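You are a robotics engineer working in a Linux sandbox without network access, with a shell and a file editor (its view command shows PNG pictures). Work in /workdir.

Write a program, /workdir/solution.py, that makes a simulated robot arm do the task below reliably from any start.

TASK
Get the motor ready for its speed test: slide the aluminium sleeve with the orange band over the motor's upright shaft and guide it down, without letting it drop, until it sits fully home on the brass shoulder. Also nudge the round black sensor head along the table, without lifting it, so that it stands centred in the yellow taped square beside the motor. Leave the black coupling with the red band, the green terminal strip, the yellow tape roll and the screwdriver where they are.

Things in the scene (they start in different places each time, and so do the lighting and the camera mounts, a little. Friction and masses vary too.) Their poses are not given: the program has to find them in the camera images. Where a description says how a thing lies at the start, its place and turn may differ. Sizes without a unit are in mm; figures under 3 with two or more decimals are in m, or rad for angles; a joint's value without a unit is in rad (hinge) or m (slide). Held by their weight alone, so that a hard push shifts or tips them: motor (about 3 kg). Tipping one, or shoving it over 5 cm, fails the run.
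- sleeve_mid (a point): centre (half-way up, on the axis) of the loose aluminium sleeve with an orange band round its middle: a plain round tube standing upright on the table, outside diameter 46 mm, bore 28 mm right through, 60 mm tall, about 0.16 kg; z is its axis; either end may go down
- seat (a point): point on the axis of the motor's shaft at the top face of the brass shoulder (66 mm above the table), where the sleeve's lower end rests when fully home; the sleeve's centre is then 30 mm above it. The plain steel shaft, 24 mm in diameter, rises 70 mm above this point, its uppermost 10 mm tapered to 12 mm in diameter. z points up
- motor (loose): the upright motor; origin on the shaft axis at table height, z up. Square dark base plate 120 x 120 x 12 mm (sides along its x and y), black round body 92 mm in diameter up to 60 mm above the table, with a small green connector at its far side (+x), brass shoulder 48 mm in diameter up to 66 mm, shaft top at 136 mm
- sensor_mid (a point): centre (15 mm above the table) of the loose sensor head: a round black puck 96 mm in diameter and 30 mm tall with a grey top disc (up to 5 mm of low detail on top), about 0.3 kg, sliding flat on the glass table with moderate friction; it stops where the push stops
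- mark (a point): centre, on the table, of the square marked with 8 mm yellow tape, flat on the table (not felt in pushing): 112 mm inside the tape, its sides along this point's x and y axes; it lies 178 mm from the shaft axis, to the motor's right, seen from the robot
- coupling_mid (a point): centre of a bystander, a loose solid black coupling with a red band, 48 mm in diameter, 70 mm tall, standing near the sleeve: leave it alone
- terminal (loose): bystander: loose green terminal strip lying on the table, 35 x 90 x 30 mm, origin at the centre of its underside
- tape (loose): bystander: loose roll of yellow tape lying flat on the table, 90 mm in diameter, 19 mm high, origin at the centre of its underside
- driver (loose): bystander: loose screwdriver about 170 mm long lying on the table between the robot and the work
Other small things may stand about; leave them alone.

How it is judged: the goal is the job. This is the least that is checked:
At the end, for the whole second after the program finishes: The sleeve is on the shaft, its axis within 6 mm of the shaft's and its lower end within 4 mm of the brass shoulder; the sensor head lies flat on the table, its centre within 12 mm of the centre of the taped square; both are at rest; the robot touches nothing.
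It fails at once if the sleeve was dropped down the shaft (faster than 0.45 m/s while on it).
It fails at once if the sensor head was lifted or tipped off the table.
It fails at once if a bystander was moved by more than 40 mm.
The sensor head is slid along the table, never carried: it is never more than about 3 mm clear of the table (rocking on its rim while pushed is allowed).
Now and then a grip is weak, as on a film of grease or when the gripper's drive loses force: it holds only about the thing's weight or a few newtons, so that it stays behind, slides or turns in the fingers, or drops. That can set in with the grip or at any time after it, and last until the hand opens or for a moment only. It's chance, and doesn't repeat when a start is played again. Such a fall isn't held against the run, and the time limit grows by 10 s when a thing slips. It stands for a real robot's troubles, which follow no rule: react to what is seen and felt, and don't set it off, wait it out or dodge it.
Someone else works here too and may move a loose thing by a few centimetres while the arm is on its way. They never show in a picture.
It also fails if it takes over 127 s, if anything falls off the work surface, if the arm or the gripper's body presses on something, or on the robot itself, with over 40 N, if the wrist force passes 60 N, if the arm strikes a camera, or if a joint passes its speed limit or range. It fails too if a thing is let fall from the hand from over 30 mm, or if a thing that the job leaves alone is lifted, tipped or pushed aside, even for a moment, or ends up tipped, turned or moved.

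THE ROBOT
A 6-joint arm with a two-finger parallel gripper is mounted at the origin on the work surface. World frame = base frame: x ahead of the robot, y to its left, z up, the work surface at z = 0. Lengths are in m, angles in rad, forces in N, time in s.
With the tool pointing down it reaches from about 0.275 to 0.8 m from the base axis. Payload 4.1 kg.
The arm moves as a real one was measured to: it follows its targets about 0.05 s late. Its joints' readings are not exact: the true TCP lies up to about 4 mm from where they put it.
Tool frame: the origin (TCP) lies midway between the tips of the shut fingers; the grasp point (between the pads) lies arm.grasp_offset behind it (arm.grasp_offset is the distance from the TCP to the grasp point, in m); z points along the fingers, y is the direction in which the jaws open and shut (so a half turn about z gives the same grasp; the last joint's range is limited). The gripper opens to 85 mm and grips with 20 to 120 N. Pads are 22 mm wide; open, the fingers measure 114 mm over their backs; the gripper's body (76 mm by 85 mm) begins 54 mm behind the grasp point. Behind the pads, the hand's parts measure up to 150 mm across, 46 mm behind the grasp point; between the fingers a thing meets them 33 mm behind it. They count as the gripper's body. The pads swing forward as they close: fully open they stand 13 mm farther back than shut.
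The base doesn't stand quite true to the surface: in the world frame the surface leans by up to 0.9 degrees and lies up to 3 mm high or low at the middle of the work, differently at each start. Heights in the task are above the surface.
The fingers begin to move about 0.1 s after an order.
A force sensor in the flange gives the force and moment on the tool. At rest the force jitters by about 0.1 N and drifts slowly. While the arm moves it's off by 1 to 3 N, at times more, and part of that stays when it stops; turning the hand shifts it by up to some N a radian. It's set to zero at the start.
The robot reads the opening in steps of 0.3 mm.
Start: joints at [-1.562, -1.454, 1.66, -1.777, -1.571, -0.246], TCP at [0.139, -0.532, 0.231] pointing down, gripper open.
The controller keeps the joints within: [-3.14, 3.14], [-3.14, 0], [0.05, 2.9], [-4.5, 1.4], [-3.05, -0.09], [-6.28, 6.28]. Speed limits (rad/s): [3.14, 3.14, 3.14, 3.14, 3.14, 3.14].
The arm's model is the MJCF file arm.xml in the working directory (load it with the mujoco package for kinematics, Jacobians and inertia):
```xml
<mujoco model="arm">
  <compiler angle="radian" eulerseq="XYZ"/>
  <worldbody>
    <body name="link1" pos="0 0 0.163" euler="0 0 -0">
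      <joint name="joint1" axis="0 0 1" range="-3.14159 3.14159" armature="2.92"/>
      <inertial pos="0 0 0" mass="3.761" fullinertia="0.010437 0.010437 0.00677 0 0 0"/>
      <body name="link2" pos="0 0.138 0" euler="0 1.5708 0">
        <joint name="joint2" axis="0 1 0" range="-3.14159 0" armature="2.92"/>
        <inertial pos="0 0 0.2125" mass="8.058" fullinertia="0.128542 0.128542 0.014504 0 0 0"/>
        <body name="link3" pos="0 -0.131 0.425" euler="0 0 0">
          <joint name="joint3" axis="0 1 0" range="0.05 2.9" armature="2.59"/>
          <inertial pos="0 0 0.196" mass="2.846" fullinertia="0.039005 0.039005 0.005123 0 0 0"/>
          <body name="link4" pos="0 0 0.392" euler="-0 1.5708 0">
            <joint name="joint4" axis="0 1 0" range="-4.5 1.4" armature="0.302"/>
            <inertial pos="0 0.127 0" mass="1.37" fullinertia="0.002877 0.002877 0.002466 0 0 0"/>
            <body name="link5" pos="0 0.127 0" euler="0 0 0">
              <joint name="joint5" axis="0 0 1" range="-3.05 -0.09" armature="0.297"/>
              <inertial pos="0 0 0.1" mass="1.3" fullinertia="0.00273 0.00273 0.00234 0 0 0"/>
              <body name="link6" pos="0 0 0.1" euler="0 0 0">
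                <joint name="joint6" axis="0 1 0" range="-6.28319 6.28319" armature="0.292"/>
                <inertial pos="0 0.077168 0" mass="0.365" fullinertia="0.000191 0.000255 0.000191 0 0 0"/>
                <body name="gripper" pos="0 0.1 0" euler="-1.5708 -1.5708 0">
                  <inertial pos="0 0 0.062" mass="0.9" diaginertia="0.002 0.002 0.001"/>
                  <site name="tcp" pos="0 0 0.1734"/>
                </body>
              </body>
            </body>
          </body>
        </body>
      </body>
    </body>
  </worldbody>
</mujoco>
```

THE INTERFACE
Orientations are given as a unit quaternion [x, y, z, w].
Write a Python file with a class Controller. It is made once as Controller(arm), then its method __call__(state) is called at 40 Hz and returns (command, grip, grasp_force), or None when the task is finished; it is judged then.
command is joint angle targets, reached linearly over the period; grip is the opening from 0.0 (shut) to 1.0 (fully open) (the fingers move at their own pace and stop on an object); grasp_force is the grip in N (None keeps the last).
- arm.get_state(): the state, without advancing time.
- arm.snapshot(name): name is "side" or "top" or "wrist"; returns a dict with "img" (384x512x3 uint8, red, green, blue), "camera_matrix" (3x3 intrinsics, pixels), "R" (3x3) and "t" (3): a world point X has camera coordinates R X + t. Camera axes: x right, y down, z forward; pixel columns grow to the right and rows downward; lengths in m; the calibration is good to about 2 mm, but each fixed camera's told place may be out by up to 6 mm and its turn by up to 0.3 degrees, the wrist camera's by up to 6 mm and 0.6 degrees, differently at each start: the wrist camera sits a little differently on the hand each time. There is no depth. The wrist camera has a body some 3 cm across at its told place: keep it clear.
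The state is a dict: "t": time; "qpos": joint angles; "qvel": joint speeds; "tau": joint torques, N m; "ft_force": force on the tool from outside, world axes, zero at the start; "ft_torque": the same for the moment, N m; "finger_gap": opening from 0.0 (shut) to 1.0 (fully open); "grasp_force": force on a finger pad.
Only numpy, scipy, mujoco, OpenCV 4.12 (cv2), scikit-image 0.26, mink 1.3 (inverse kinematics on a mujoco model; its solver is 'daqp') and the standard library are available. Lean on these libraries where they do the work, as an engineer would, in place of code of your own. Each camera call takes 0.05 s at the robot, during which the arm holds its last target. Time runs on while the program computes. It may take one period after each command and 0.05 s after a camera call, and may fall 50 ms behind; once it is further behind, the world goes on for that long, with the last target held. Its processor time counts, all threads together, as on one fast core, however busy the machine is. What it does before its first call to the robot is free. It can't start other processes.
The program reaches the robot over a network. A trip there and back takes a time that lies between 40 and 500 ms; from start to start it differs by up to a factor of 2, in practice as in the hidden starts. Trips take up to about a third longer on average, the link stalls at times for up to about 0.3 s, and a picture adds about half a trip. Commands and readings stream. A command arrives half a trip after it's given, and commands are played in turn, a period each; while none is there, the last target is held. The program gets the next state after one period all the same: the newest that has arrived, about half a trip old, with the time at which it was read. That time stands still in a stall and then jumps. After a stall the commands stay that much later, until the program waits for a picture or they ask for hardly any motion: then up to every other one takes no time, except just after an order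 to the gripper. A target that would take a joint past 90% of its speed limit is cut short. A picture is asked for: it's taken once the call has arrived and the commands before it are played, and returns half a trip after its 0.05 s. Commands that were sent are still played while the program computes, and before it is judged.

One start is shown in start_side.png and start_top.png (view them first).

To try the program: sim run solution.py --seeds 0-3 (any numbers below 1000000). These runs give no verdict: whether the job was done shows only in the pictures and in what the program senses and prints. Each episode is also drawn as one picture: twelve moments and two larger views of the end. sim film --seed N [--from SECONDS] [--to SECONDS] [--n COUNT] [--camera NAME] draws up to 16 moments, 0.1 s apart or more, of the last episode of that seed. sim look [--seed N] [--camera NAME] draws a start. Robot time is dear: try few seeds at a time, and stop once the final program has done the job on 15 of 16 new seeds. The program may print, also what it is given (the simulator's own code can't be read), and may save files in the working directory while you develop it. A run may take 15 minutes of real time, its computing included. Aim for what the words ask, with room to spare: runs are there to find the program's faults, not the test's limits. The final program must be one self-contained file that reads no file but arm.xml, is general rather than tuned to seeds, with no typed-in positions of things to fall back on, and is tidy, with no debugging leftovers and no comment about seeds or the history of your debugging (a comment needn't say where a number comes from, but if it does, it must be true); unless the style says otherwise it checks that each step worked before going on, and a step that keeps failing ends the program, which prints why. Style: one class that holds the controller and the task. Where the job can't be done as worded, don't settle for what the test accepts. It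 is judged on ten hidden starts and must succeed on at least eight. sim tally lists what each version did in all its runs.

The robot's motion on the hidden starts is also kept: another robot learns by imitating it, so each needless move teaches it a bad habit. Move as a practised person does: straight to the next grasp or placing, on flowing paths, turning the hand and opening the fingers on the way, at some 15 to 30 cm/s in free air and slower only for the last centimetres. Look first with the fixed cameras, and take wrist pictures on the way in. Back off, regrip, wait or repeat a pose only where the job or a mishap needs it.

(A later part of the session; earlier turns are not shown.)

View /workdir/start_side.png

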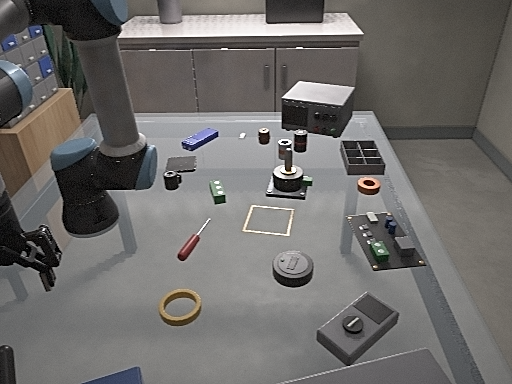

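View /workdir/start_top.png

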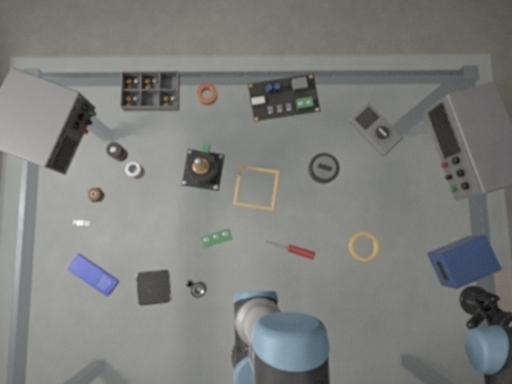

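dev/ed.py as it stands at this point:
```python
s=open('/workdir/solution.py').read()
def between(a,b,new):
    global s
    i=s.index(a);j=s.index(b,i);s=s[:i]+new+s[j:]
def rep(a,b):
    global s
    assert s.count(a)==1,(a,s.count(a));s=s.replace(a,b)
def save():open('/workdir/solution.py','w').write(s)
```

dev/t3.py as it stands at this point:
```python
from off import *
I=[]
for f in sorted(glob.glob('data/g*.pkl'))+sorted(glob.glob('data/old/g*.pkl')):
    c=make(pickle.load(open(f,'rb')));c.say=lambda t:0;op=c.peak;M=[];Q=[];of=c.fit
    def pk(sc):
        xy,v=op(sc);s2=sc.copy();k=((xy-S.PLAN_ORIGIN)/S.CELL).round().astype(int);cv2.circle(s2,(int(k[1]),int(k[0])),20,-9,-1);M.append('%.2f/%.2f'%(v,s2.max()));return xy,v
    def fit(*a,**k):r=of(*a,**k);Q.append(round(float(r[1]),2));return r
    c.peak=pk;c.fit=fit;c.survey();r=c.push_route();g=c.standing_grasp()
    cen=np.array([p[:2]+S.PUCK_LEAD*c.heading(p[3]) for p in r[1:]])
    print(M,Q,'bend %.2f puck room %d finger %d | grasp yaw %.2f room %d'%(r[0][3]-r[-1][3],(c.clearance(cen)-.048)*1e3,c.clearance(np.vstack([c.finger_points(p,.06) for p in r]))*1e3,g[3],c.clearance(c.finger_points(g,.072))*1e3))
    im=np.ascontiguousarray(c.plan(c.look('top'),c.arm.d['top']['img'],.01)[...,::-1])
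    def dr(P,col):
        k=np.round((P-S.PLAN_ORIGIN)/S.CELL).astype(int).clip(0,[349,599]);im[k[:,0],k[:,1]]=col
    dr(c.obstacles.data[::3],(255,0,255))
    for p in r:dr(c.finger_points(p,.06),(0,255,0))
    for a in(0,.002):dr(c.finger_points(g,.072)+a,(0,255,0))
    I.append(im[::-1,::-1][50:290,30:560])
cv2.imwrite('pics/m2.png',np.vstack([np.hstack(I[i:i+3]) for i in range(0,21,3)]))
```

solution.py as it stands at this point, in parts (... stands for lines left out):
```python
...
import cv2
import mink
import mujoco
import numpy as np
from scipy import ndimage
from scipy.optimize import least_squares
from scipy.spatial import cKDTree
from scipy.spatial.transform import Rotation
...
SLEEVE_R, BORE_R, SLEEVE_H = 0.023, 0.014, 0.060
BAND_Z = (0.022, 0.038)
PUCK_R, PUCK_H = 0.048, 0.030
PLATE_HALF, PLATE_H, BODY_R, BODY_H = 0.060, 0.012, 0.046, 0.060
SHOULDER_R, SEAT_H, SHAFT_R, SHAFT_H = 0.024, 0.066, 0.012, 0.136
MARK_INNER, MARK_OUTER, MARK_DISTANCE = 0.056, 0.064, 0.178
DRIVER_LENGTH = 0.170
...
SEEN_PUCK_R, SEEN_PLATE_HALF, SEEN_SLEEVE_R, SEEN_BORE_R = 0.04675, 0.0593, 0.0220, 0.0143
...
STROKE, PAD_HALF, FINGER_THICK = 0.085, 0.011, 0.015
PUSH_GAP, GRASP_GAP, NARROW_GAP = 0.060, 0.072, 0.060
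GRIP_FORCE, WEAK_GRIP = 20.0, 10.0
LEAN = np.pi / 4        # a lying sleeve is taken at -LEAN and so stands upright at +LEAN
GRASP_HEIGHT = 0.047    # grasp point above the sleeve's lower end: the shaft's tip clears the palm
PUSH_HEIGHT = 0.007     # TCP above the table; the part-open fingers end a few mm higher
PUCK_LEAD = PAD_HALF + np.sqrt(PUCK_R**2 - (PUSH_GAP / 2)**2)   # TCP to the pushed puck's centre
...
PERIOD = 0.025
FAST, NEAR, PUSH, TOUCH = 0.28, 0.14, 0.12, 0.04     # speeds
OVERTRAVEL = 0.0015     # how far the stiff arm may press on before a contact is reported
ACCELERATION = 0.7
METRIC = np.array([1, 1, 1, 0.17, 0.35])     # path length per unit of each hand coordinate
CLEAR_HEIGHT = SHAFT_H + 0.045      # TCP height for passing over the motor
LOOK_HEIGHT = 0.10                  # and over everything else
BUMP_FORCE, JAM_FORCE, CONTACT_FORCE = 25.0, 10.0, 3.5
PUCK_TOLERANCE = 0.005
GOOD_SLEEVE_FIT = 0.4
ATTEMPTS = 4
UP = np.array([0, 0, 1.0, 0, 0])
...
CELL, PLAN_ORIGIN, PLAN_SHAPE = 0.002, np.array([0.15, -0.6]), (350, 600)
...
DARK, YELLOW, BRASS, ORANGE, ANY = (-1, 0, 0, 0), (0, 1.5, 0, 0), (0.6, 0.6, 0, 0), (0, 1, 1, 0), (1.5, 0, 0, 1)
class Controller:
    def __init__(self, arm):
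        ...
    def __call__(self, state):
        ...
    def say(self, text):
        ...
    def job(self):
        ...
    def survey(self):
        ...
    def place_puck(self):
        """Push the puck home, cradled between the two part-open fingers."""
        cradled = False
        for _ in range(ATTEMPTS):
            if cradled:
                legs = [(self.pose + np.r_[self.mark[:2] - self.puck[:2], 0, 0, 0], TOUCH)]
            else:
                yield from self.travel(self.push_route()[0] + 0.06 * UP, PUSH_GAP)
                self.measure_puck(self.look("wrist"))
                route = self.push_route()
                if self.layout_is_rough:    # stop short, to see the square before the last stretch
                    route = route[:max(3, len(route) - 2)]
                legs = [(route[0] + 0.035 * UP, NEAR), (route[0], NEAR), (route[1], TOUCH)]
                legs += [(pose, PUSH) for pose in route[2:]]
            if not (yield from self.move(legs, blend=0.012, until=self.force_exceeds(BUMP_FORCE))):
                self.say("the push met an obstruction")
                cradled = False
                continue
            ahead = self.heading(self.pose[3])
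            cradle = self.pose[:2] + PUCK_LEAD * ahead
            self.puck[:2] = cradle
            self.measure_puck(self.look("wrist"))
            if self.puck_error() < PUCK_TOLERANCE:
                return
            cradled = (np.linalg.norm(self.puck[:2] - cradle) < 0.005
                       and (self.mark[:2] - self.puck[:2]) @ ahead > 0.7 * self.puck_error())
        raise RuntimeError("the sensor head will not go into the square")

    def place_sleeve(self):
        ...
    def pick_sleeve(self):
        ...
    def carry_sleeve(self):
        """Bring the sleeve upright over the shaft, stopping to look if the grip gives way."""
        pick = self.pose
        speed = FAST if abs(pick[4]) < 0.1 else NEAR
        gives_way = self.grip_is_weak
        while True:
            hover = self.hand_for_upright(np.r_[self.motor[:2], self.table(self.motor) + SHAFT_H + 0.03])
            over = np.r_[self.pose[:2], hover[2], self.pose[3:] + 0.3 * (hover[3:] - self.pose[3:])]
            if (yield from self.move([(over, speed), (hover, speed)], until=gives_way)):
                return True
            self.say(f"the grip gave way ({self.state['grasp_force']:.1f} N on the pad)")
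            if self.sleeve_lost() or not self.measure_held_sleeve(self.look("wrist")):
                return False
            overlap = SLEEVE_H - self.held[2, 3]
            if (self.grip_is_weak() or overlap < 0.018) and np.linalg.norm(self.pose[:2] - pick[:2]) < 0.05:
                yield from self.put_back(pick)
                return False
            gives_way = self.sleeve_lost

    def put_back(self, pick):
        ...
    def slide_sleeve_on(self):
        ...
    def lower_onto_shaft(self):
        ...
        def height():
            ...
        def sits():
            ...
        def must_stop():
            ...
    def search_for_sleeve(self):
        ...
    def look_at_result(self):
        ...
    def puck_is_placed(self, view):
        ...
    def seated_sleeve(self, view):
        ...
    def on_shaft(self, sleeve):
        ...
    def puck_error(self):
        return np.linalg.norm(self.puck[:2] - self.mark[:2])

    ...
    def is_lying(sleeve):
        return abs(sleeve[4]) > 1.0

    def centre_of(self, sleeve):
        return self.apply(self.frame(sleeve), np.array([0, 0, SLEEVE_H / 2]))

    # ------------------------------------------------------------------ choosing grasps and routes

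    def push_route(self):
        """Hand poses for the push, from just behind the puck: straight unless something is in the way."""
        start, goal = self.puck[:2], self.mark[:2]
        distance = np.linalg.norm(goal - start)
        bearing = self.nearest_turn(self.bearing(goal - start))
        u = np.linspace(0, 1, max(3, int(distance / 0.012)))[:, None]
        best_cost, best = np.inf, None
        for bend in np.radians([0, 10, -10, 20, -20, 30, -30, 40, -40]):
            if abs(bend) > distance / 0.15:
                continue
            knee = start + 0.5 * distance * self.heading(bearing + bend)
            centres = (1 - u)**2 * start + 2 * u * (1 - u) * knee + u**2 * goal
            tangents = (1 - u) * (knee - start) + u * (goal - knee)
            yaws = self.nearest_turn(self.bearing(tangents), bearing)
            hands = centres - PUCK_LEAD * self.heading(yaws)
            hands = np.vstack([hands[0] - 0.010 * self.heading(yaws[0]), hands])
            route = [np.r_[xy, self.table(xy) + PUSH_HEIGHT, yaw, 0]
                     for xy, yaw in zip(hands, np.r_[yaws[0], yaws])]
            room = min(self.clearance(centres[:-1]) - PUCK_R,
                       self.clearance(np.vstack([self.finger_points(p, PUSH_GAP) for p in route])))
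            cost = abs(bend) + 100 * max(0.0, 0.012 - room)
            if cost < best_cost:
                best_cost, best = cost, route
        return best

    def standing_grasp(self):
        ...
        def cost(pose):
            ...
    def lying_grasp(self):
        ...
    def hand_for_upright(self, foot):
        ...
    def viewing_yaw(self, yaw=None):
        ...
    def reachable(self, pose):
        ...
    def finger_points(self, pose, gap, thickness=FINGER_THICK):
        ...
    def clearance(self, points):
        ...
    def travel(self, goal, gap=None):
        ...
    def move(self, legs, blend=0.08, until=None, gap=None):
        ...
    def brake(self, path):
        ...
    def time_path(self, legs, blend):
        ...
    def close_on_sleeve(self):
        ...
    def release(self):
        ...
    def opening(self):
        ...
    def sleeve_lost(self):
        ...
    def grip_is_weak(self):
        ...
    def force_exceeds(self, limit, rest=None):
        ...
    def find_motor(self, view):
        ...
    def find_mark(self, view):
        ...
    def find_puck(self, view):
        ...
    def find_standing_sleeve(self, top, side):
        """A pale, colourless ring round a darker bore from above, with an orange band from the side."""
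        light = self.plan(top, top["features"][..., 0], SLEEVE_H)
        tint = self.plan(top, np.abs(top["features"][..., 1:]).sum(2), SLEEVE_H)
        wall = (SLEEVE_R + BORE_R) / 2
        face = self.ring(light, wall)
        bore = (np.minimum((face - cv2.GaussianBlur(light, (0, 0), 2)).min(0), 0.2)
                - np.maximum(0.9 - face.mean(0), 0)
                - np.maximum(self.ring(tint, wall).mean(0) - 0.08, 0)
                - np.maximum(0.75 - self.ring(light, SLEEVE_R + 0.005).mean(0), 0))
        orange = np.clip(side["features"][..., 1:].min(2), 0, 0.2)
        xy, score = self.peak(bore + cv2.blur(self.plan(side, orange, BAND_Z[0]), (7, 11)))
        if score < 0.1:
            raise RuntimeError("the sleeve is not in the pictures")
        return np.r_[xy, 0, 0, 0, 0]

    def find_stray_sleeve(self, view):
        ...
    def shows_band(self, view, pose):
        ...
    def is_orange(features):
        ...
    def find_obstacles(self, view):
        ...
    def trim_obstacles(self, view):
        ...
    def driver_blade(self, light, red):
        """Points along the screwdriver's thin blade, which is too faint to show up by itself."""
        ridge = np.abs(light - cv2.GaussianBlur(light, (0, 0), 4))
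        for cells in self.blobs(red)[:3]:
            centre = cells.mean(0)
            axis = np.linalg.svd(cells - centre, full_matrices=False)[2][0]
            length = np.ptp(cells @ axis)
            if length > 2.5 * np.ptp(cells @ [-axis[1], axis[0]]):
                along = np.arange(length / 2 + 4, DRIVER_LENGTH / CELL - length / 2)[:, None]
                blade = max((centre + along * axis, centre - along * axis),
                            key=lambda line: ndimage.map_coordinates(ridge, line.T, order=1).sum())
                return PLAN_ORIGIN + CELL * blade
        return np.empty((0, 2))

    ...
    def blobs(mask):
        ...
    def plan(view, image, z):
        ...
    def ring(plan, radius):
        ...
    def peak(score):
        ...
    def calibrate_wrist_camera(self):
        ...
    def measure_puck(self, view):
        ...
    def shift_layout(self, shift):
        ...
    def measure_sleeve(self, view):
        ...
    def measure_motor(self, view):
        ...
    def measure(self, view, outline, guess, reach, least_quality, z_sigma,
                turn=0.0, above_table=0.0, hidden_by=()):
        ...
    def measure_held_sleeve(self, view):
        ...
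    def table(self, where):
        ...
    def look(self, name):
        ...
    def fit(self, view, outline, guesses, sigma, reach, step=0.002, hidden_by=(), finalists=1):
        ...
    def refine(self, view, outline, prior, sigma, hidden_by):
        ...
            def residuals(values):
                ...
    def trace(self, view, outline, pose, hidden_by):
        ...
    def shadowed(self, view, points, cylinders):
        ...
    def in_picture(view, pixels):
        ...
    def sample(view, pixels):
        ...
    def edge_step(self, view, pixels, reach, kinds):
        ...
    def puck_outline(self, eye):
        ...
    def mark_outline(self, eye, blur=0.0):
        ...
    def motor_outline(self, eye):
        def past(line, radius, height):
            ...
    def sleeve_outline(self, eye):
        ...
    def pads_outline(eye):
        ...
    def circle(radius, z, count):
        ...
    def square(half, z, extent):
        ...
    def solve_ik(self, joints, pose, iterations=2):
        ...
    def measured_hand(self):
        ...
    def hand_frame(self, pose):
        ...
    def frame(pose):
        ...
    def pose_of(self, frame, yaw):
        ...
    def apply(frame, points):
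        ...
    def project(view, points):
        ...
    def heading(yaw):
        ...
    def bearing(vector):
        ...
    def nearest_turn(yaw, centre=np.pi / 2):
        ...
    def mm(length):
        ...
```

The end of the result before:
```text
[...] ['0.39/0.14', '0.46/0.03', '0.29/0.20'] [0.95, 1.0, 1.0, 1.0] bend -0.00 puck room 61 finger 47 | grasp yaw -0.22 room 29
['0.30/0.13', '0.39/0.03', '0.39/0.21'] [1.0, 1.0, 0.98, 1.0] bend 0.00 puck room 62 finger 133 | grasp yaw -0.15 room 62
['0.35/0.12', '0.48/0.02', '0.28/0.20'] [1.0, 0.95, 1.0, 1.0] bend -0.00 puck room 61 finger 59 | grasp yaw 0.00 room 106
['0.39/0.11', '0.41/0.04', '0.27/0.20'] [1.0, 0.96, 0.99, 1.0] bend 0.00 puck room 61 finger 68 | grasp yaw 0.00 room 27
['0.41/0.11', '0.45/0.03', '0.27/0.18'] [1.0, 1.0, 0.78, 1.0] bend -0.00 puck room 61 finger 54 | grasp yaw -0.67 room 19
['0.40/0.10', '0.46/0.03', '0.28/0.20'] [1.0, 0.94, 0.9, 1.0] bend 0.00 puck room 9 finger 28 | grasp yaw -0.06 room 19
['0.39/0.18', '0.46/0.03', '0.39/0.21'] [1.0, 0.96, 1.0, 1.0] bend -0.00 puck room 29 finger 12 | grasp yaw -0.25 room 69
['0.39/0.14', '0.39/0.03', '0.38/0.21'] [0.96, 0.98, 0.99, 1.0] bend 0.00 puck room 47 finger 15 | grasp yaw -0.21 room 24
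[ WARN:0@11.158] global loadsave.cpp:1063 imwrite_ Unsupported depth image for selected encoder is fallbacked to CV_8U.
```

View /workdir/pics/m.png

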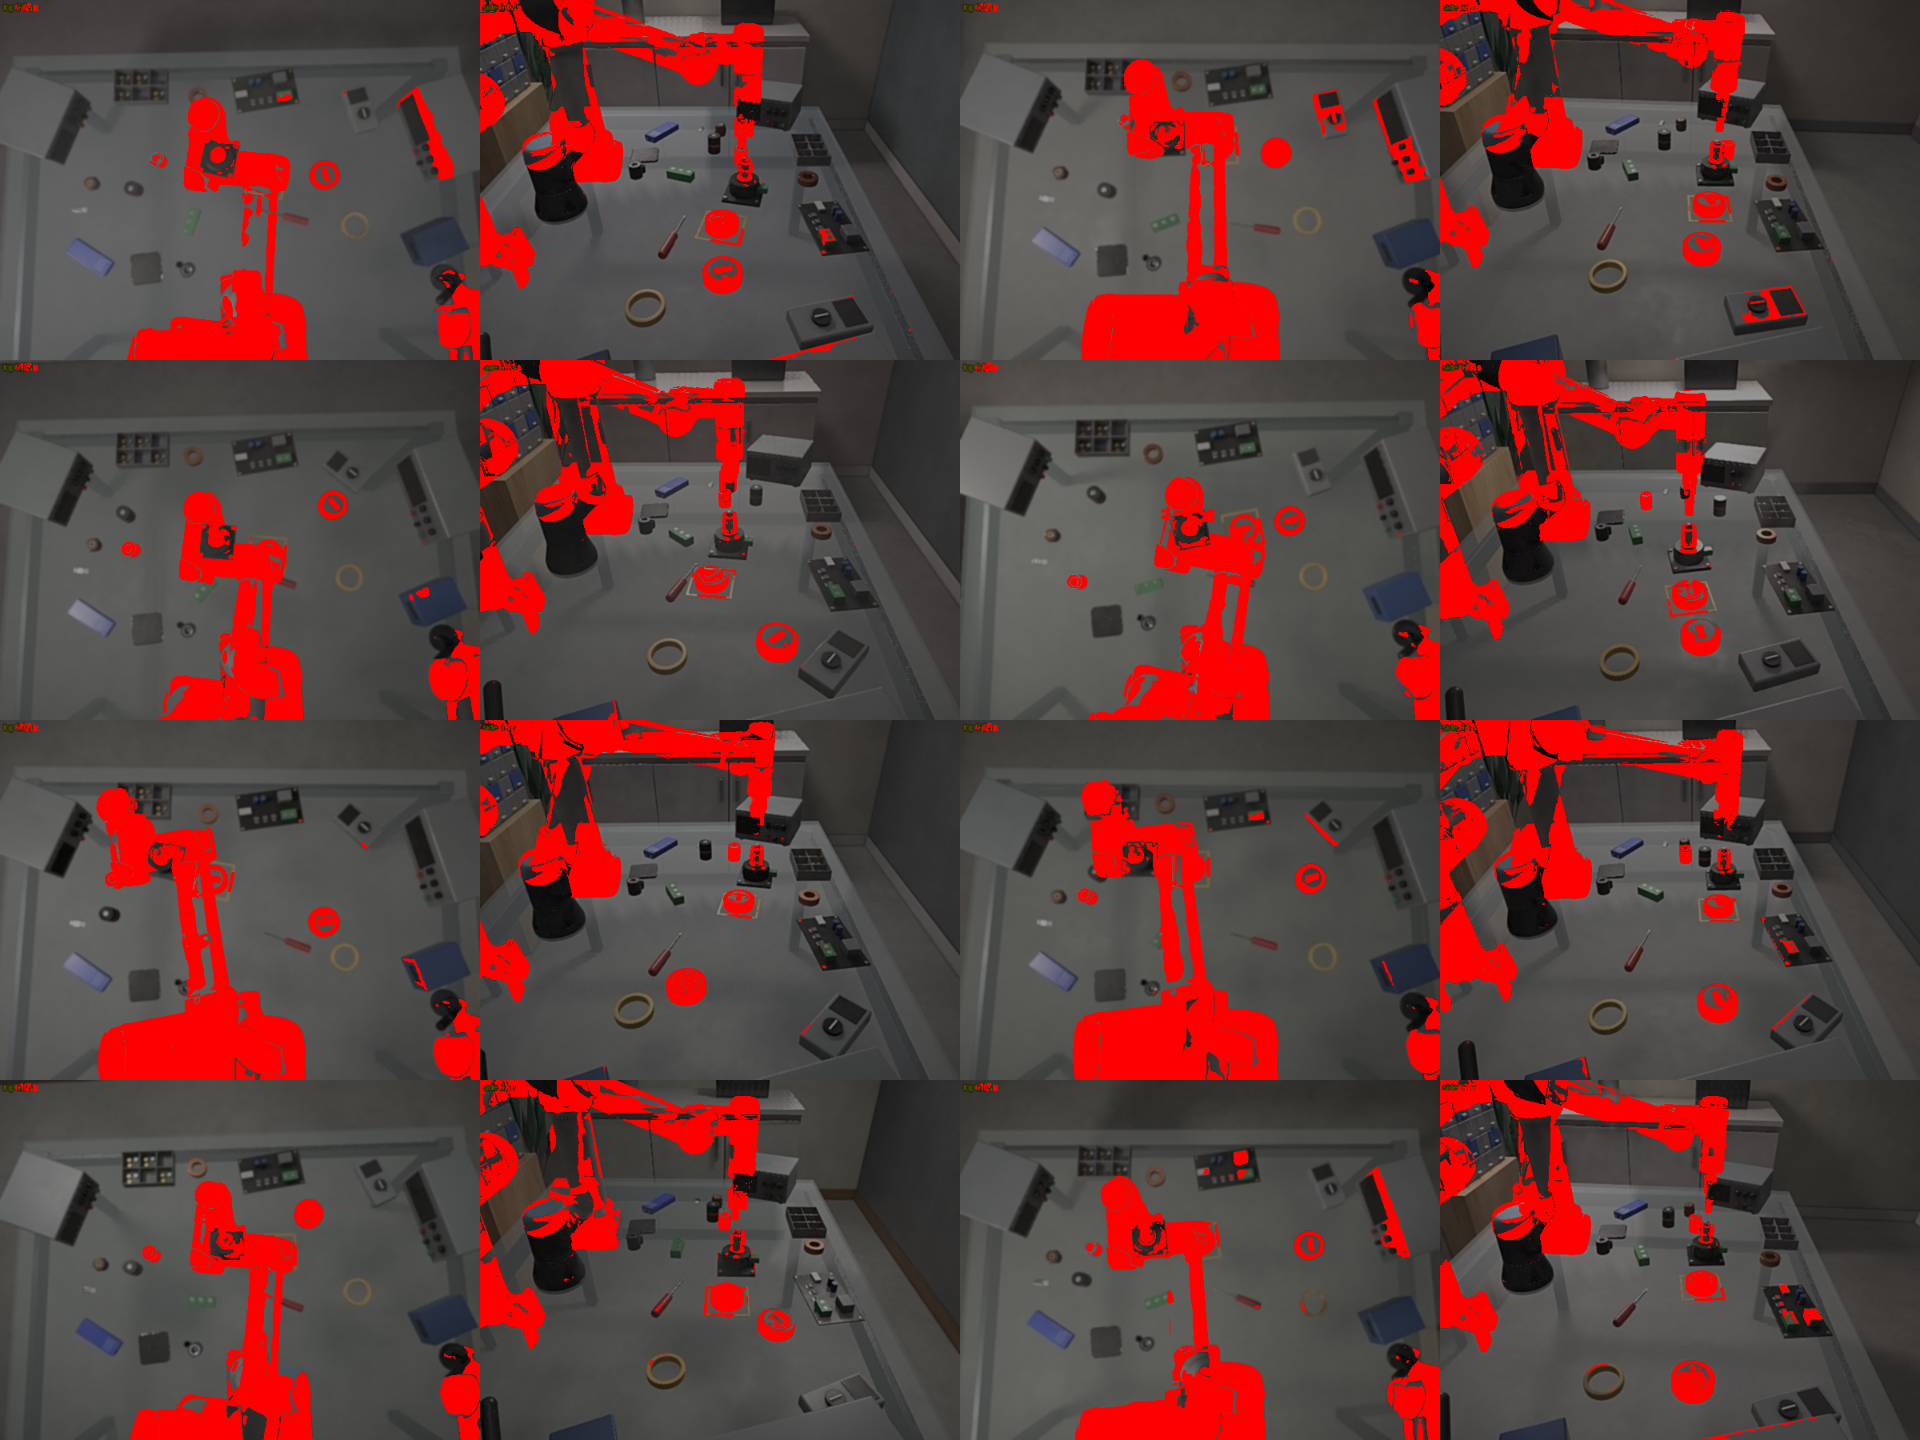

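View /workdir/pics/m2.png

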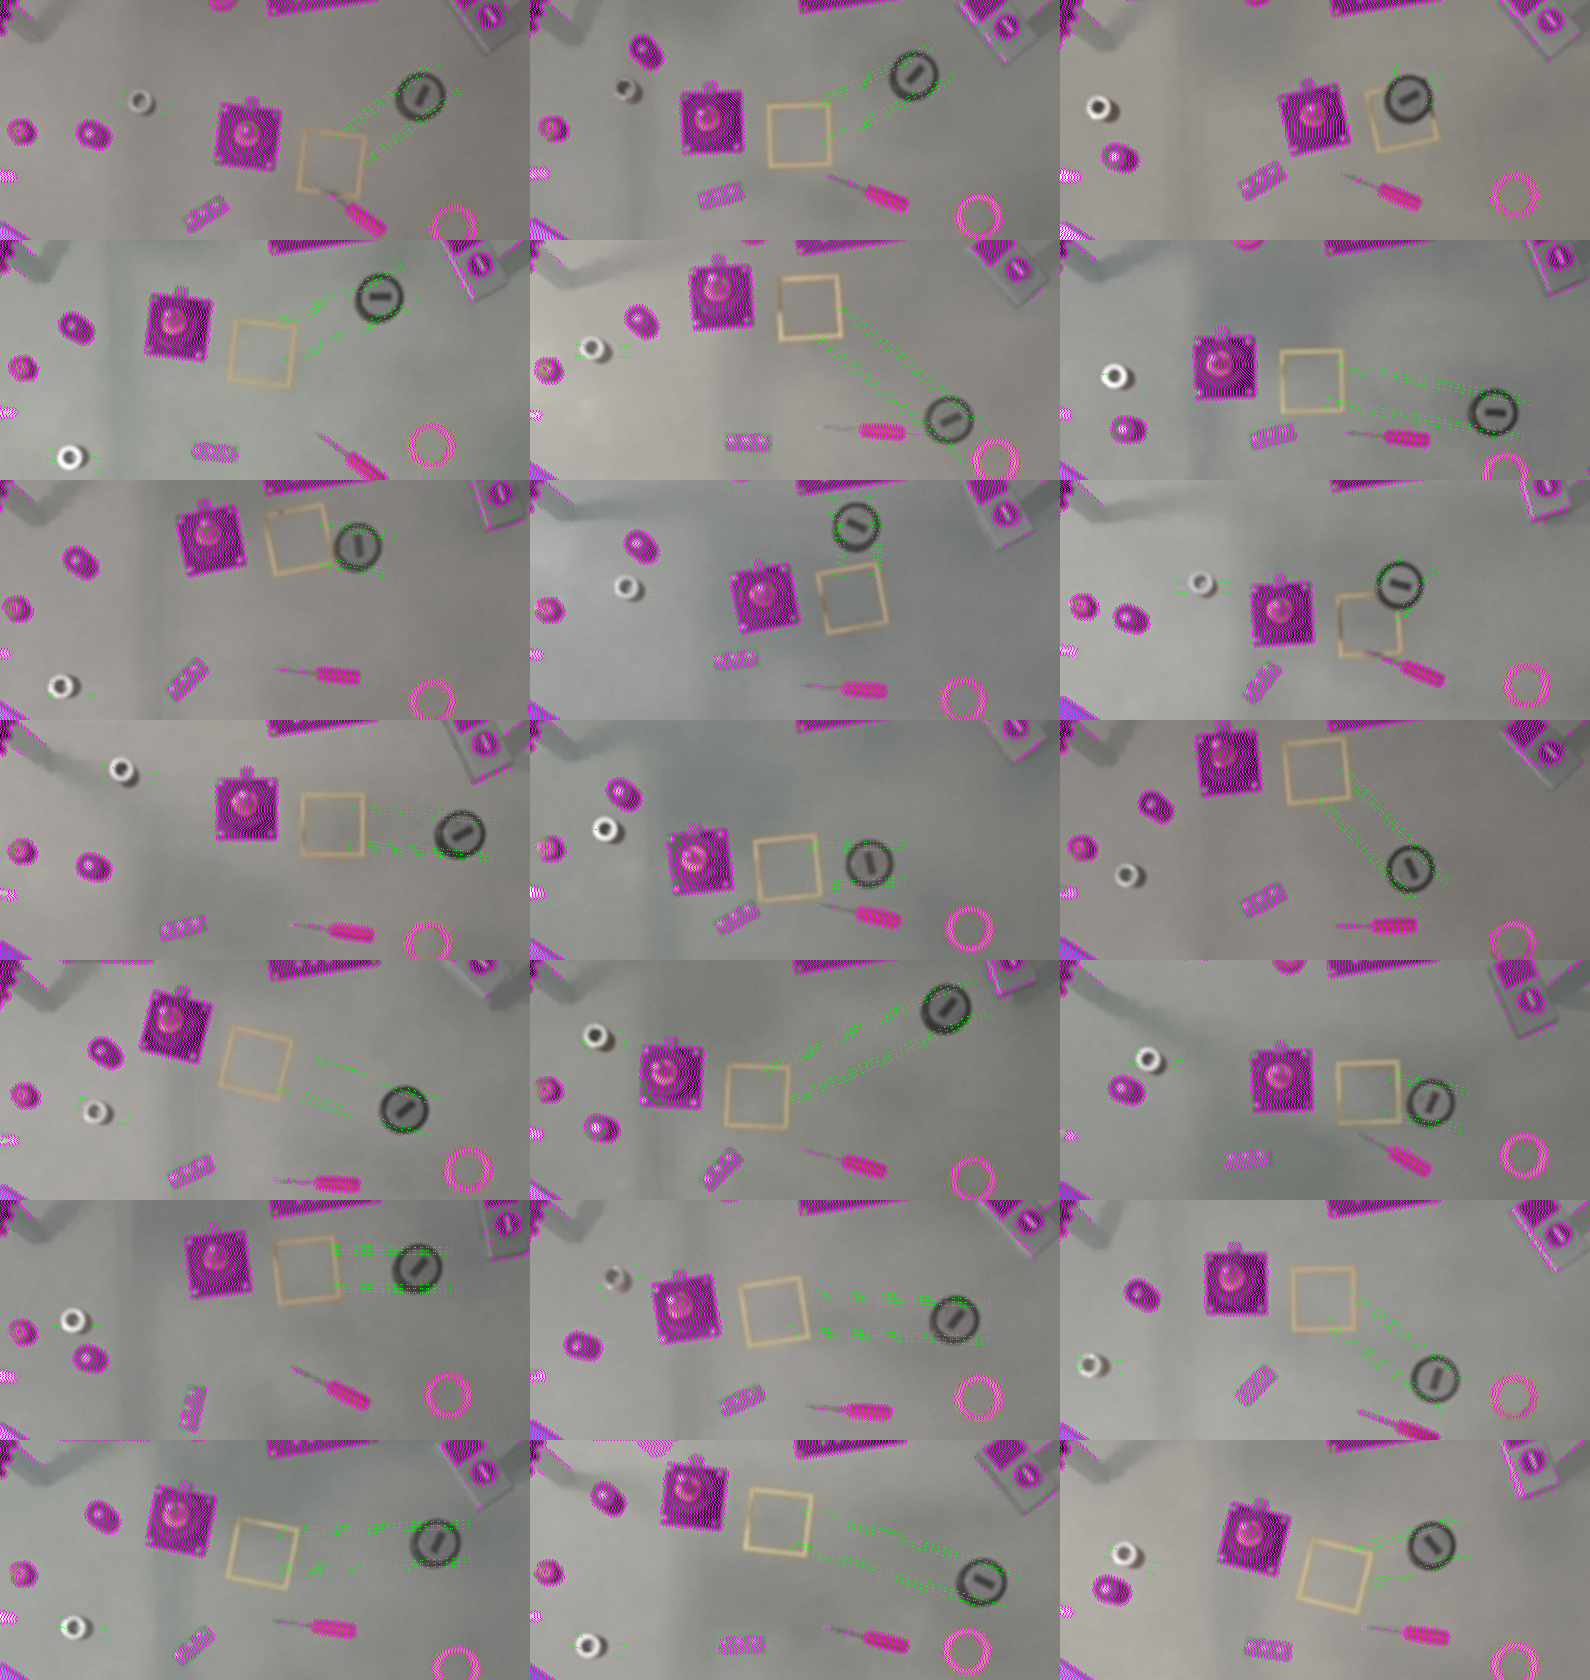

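```bash
cd /workdir/dev; python - <<'E'
from ed import *
between("        face = self.ring(light, wall)","        orange = np.clip(side",'''        face, centre = self.ring(light, wall), cv2.GaussianBlur(light, (0, 0), 2)
        bore = (np.minimum((face - centre).min(0), 0.12)
                - np.maximum(0.55 - centre, 0)      # shaded, not black
                - np.maximum(0.9 - face.mean(0), 0)
                - np.maximum(self.ring(tint, wall).mean(0) - 0.08, 0)
                - np.maximum(0.75 - self.ring(light, SLEEVE_R + 0.005).mean(0), 0))
''')
rep("        if score < 0.1:\n            raise RuntimeError(\"the sleeve","        if score < 0.05:\n            raise RuntimeError(\"the sleeve")
rep("        ridge = np.abs(light - cv2.GaussianBlur(light, (0, 0), 4))\n","        ridge = ndimage.maximum_filter(np.abs(light - cv2.medianBlur(np.ascontiguousarray(light), 5)), 3)\n")
rep("key=lambda line: ndimage.map_coordinates(ridge, line.T, order=1).sum())","key=lambda line: np.percentile(ndimage.map_coordinates(ridge, line.T, order=1), 35))")
rep("self.pose + np.r_[self.mark[:2] - self.puck[:2], 0, 0, 0]","self.pose + np.r_[self.puck_goal() - self.puck[:2], 0, 0, 0]")
rep("and (self.mark[:2] - self.puck[:2]) @ ahead","and (self.puck_goal() - self.puck[:2]) @ ahead")
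rep("np.linalg.norm(self.puck[:2] - self.mark[:2])\n","np.linalg.norm(self.puck[:2] - self.puck_goal())\n")
rep("start, goal = self.puck[:2], self.mark[:2]","start, goal = self.puck[:2], self.puck_goal()")
rep('''    def push_route(self):''','''    def puck_goal(self):
        """The square's centre, or up to 4 mm off it if something there would graze the puck."""
        distance, nearest = self.obstacles.query(self.mark[:2])
        away = (self.mark[:2] - self.obstacles.data[nearest]) / distance
        return self.mark[:2] + np.clip(PUCK_R + 0.009 - distance, 0, 0.004) * away

    def push_route(self):''')
rep("hands[0] - 0.010 * self","hands[0] - 0.008 * self")
between("            room = min(self.clearance(centres","            if cost < best_cost",'''            puck_room = self.obstacles.query(centres)[0] - PUCK_R
            finger_room = self.clearance(np.vstack([self.finger_points(p, PUSH_GAP) for p in route]))
            cost = abs(bend) + 30 * np.maximum(0.012 - puck_room, 0).sum() + 100 * max(0.012 - finger_room, 0)
''')
rep('''self.say(f"the grip gave way ({self.state['grasp_force']:.1f} N on the pad)")''','self.say("the grip gave way")')
save()
E
cd ..; python dev/t3.py | cut -c1-150; python - <<'E'
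import subprocess,glob,pickle,cv2,numpy as np
F=sorted(glob.glob('data/g*.pkl'));D=[pickle.load(open(f,'rb'))['top']['img'][...,::-1].astype(float) for f in F];o={}
for s in range(300,320):
    p=subprocess.run(f'sim look --seed {s} --camera top',shell=True,capture_output=True,text=True).stdout.split()[-1];im=cv2.imread(p)
    o[int(np.argmin([np.abs(im-d).mean() for d in D]))]=s
print(sorted(o.items()))
E
```

View /workdir/pics/m2.png

```text
['0.36/0.11', '0.41/0.03', '0.26/0.13'] [0.95, 0.99, 0.96, 1.0] bend 0.00 puck room 8 finger 69 | grasp yaw -0.21 room 52
['0.39/0.10', '0.40/0.03', '0.30/0.13'] [0.97, 0.99, 1.0, 1.0] bend 0.00 puck room 51 finger 59 | grasp yaw -0.06 room 37
['0.34/0.09', '0.43/0.04', '0.26/0.13'] [1.0, 0.99, 0.71, 1.0] bend -0.00 puck room 62 finger 91 | grasp yaw 0.00 room 53
['0.40/0.14', '0.47/0.03', '0.26/0.14'] [1.0, 1.0, 0.99, 1.0] bend -0.00 puck room 61 finger 62 | grasp yaw -0.21 room 97
['0.32/0.09', '0.37/0.02', '0.22/0.16'] [0.99, 0.98, 0.97, 1.0] bend 0.00 puck room 17 finger 15 | grasp yaw -0.03 room 26
['0.44/0.15', '0.41/0.04', '0.25/0.15'] [0.92, 0.93, 0.99, 1.0] bend -0.00 puck room 12 finger 15 | grasp yaw -0.07 room 58
['0.35/0.07', '0.38/0.03', '0.20/0.13'] [1.0, 0.98, 0.97, 1.0] bend 0.00 puck room 41 finger 59 | grasp yaw 0.00 room 60
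['0.35/0.12', '0.38/0.04', '0.21/0.15'] [1.0, 0.92, 1.0, 1.0] bend 0.34 puck room 30 finger 10 | grasp yaw 0.00 room 46
['0.37/0.11', '0.39/0.04', '0.24/0.14'] [0.97, 0.96, 0.86, 0.98] bend 0.00 puck room 8 finger 76 | grasp yaw -0.03 room 43
['0.37/0.13', '0.44/0.05', '0.25/0.13'] [1.0, 0.99, 0.99, 1.0] bend 0.00 puck room 56 finger 57 | grasp yaw -0.09 room 100
['0.31/0.15', '0.38/0.05', '0.23/0.14'] [1.0, 0.95, 1.0, 1.0] bend 0.00 puck room 25 finger 28 | grasp yaw 0.00 room 33
['0.34/0.10', '0.45/0.04', '0.21/0.13'] [1.0, 0.96, 0.99, 1.0] bend 0.00 puck room 31 finger 15 | grasp yaw 1.05 room 20
['0.38/0.12', '0.45/0.03', '0.23/0.16'] [1.0, 0.94, 0.99, 1.0] bend -0.00 puck room 60 finger 49 | grasp yaw -0.33 room 72
['0.41/0.08', '0.48/0.06', '0.26/0.17'] [0.95, 0.95, 1.0, 1.0] bend 0.00 puck room 58 finger 41 | grasp yaw 0.78 room 24
['0.42/0.13', '0.35/0.06', '0.30/0.15'] [0.96, 0.99, 0.99, 1.0] bend 0.00 puck room 35 finger 49 | grasp yaw -0.19 room 25
['0.37/0.14', '0.45/0.04', '0.25/0.17'] [1.0, 0.99, 0.98, 1.0] bend 0.00 puck room 59 finger 68 | grasp yaw -0.13 room 30
['0.35/0.12', '0.37/0.02', '0.27/0.15'] [1.0, 0.93, 1.0, 1.0] bend -0.00 puck room 61 finger 59 | grasp yaw 1.05 room 20
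['0.41/0.14', '0.41/0.03', '0.30/0.14'] [1.0, 0.91, 0.99, 1.0] bend 0.00 puck room 46 finger 34 | grasp yaw -0.08 room 104
['0.40/0.11', '0.38/0.03', '0.17/0.13'] [1.0, 1.0, 0.99, 1.0] bend 0.00 puck room 60 finger 31 | grasp yaw -0.29 room 80
['0.36/0.12', '0.43/0.04', '0.28/0.13'] [1.0, 0.9, 0.99, 1.0] bend 0.00 puck room 43 finger 45 | grasp yaw -0.21 room 66
['0.38/0.11', '0.46/0.03', '0.29/0.13'] [1.0, 0.98, 0.98, 1.0] bend -0.00 puck room 61 finger 70 | grasp yaw -0.34 room 29
['0.36/0.12', '0.41/0.05', '0.28/0.19'] [1.0, 0.93, 1.0, 1.0] bend 0.00 puck room 61 finger 93 | grasp yaw 0.00 room 82
['0.39/0.13', '0.41/0.03', '0.22/0.13'] [1.0, 0.99, 0.99, 1.0] bend 0.00 puck room 45 finger 42 | grasp yaw -0.30 room 68
['0.43/0.16', '0.43/0.03', '0.27/0.18'] [1.0, 0.95, 0.74, 1.0] bend 0.00 puck room 62 finger 71 | grasp yaw -0.05 room 107
['0.45/0.15', '0.46/0.04', '0.28/0.15'] [1.0, 0.98, 0.99, 1.0] bend -0.00 puck room 50 finger 22 | grasp yaw -0.30 room 52
['0.36/0.18', '0.40/0.04', '0.27/0.17'] [1.0, 0.99, 0.98, 1.0] bend -0.00 puck room 53 finger 55 | grasp yaw 0.19 room 25
['0.39/0.14', '0.46/0.03', '0.21/0.13'] [0.95, 1.0, 1.0, 1.0] bend -0.00 puck room 61 finger 49 | grasp yaw -0.22 room 29
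['0.30/0.13', '0.39/0.03', '0.31/0.17'] [1.0, 1.0, 0.98, 1.0] bend 0.00 puck room 62 finger 133 | grasp yaw -0.15 room 62
['0.35/0.12', '0.48/0.02', '0.20/0.12'] [1.0, 0.95, 1.0, 1.0] bend -0.00 puck room 61 finger 60 | grasp yaw 0.00 room 104
['0.39/0.11', '0.41/0.04', '0.19/0.13'] [1.0, 0.96, 0.99, 1.0] bend 0.00 puck room 61 finger 68 | grasp yaw 0.00 room 25
['0.41/0.11', '0.45/0.03', '0.19/0.16'] [1.0, 1.0, 0.78, 1.0] bend -0.00 puck room 61 finger 56 | grasp yaw -0.67 room 18
['0.40/0.10', '0.46/0.03', '0.20/0.13'] [1.0, 0.94, 0.9, 1.0] bend 0.00 puck room 9 finger 28 | grasp yaw -0.06 room 19
['0.39/0.18', '0.46/0.03', '0.32/0.18'] [1.0, 0.96, 1.0, 1.0] bend -0.00 puck room 29 finger 14 | grasp yaw -0.25 room 68
['0.39/0.14', '0.39/0.03', '0.30/0.15'] [0.96, 0.98, 0.99, 1.0] bend 0.00 puck room 47 finger 17 | grasp yaw -0.21 room 24
[(0, 300), (1, 302), (2, 301), (3, 303), (4, 304), (5, 305), (6, 307), (7, 306), (8, 309), (9, 308), (10, 311), (11, 310), (12, 312), (13, 313), (14, 314), (15, 315), (16, 317), (17, 316), (18, 318), (19, 319)]
```

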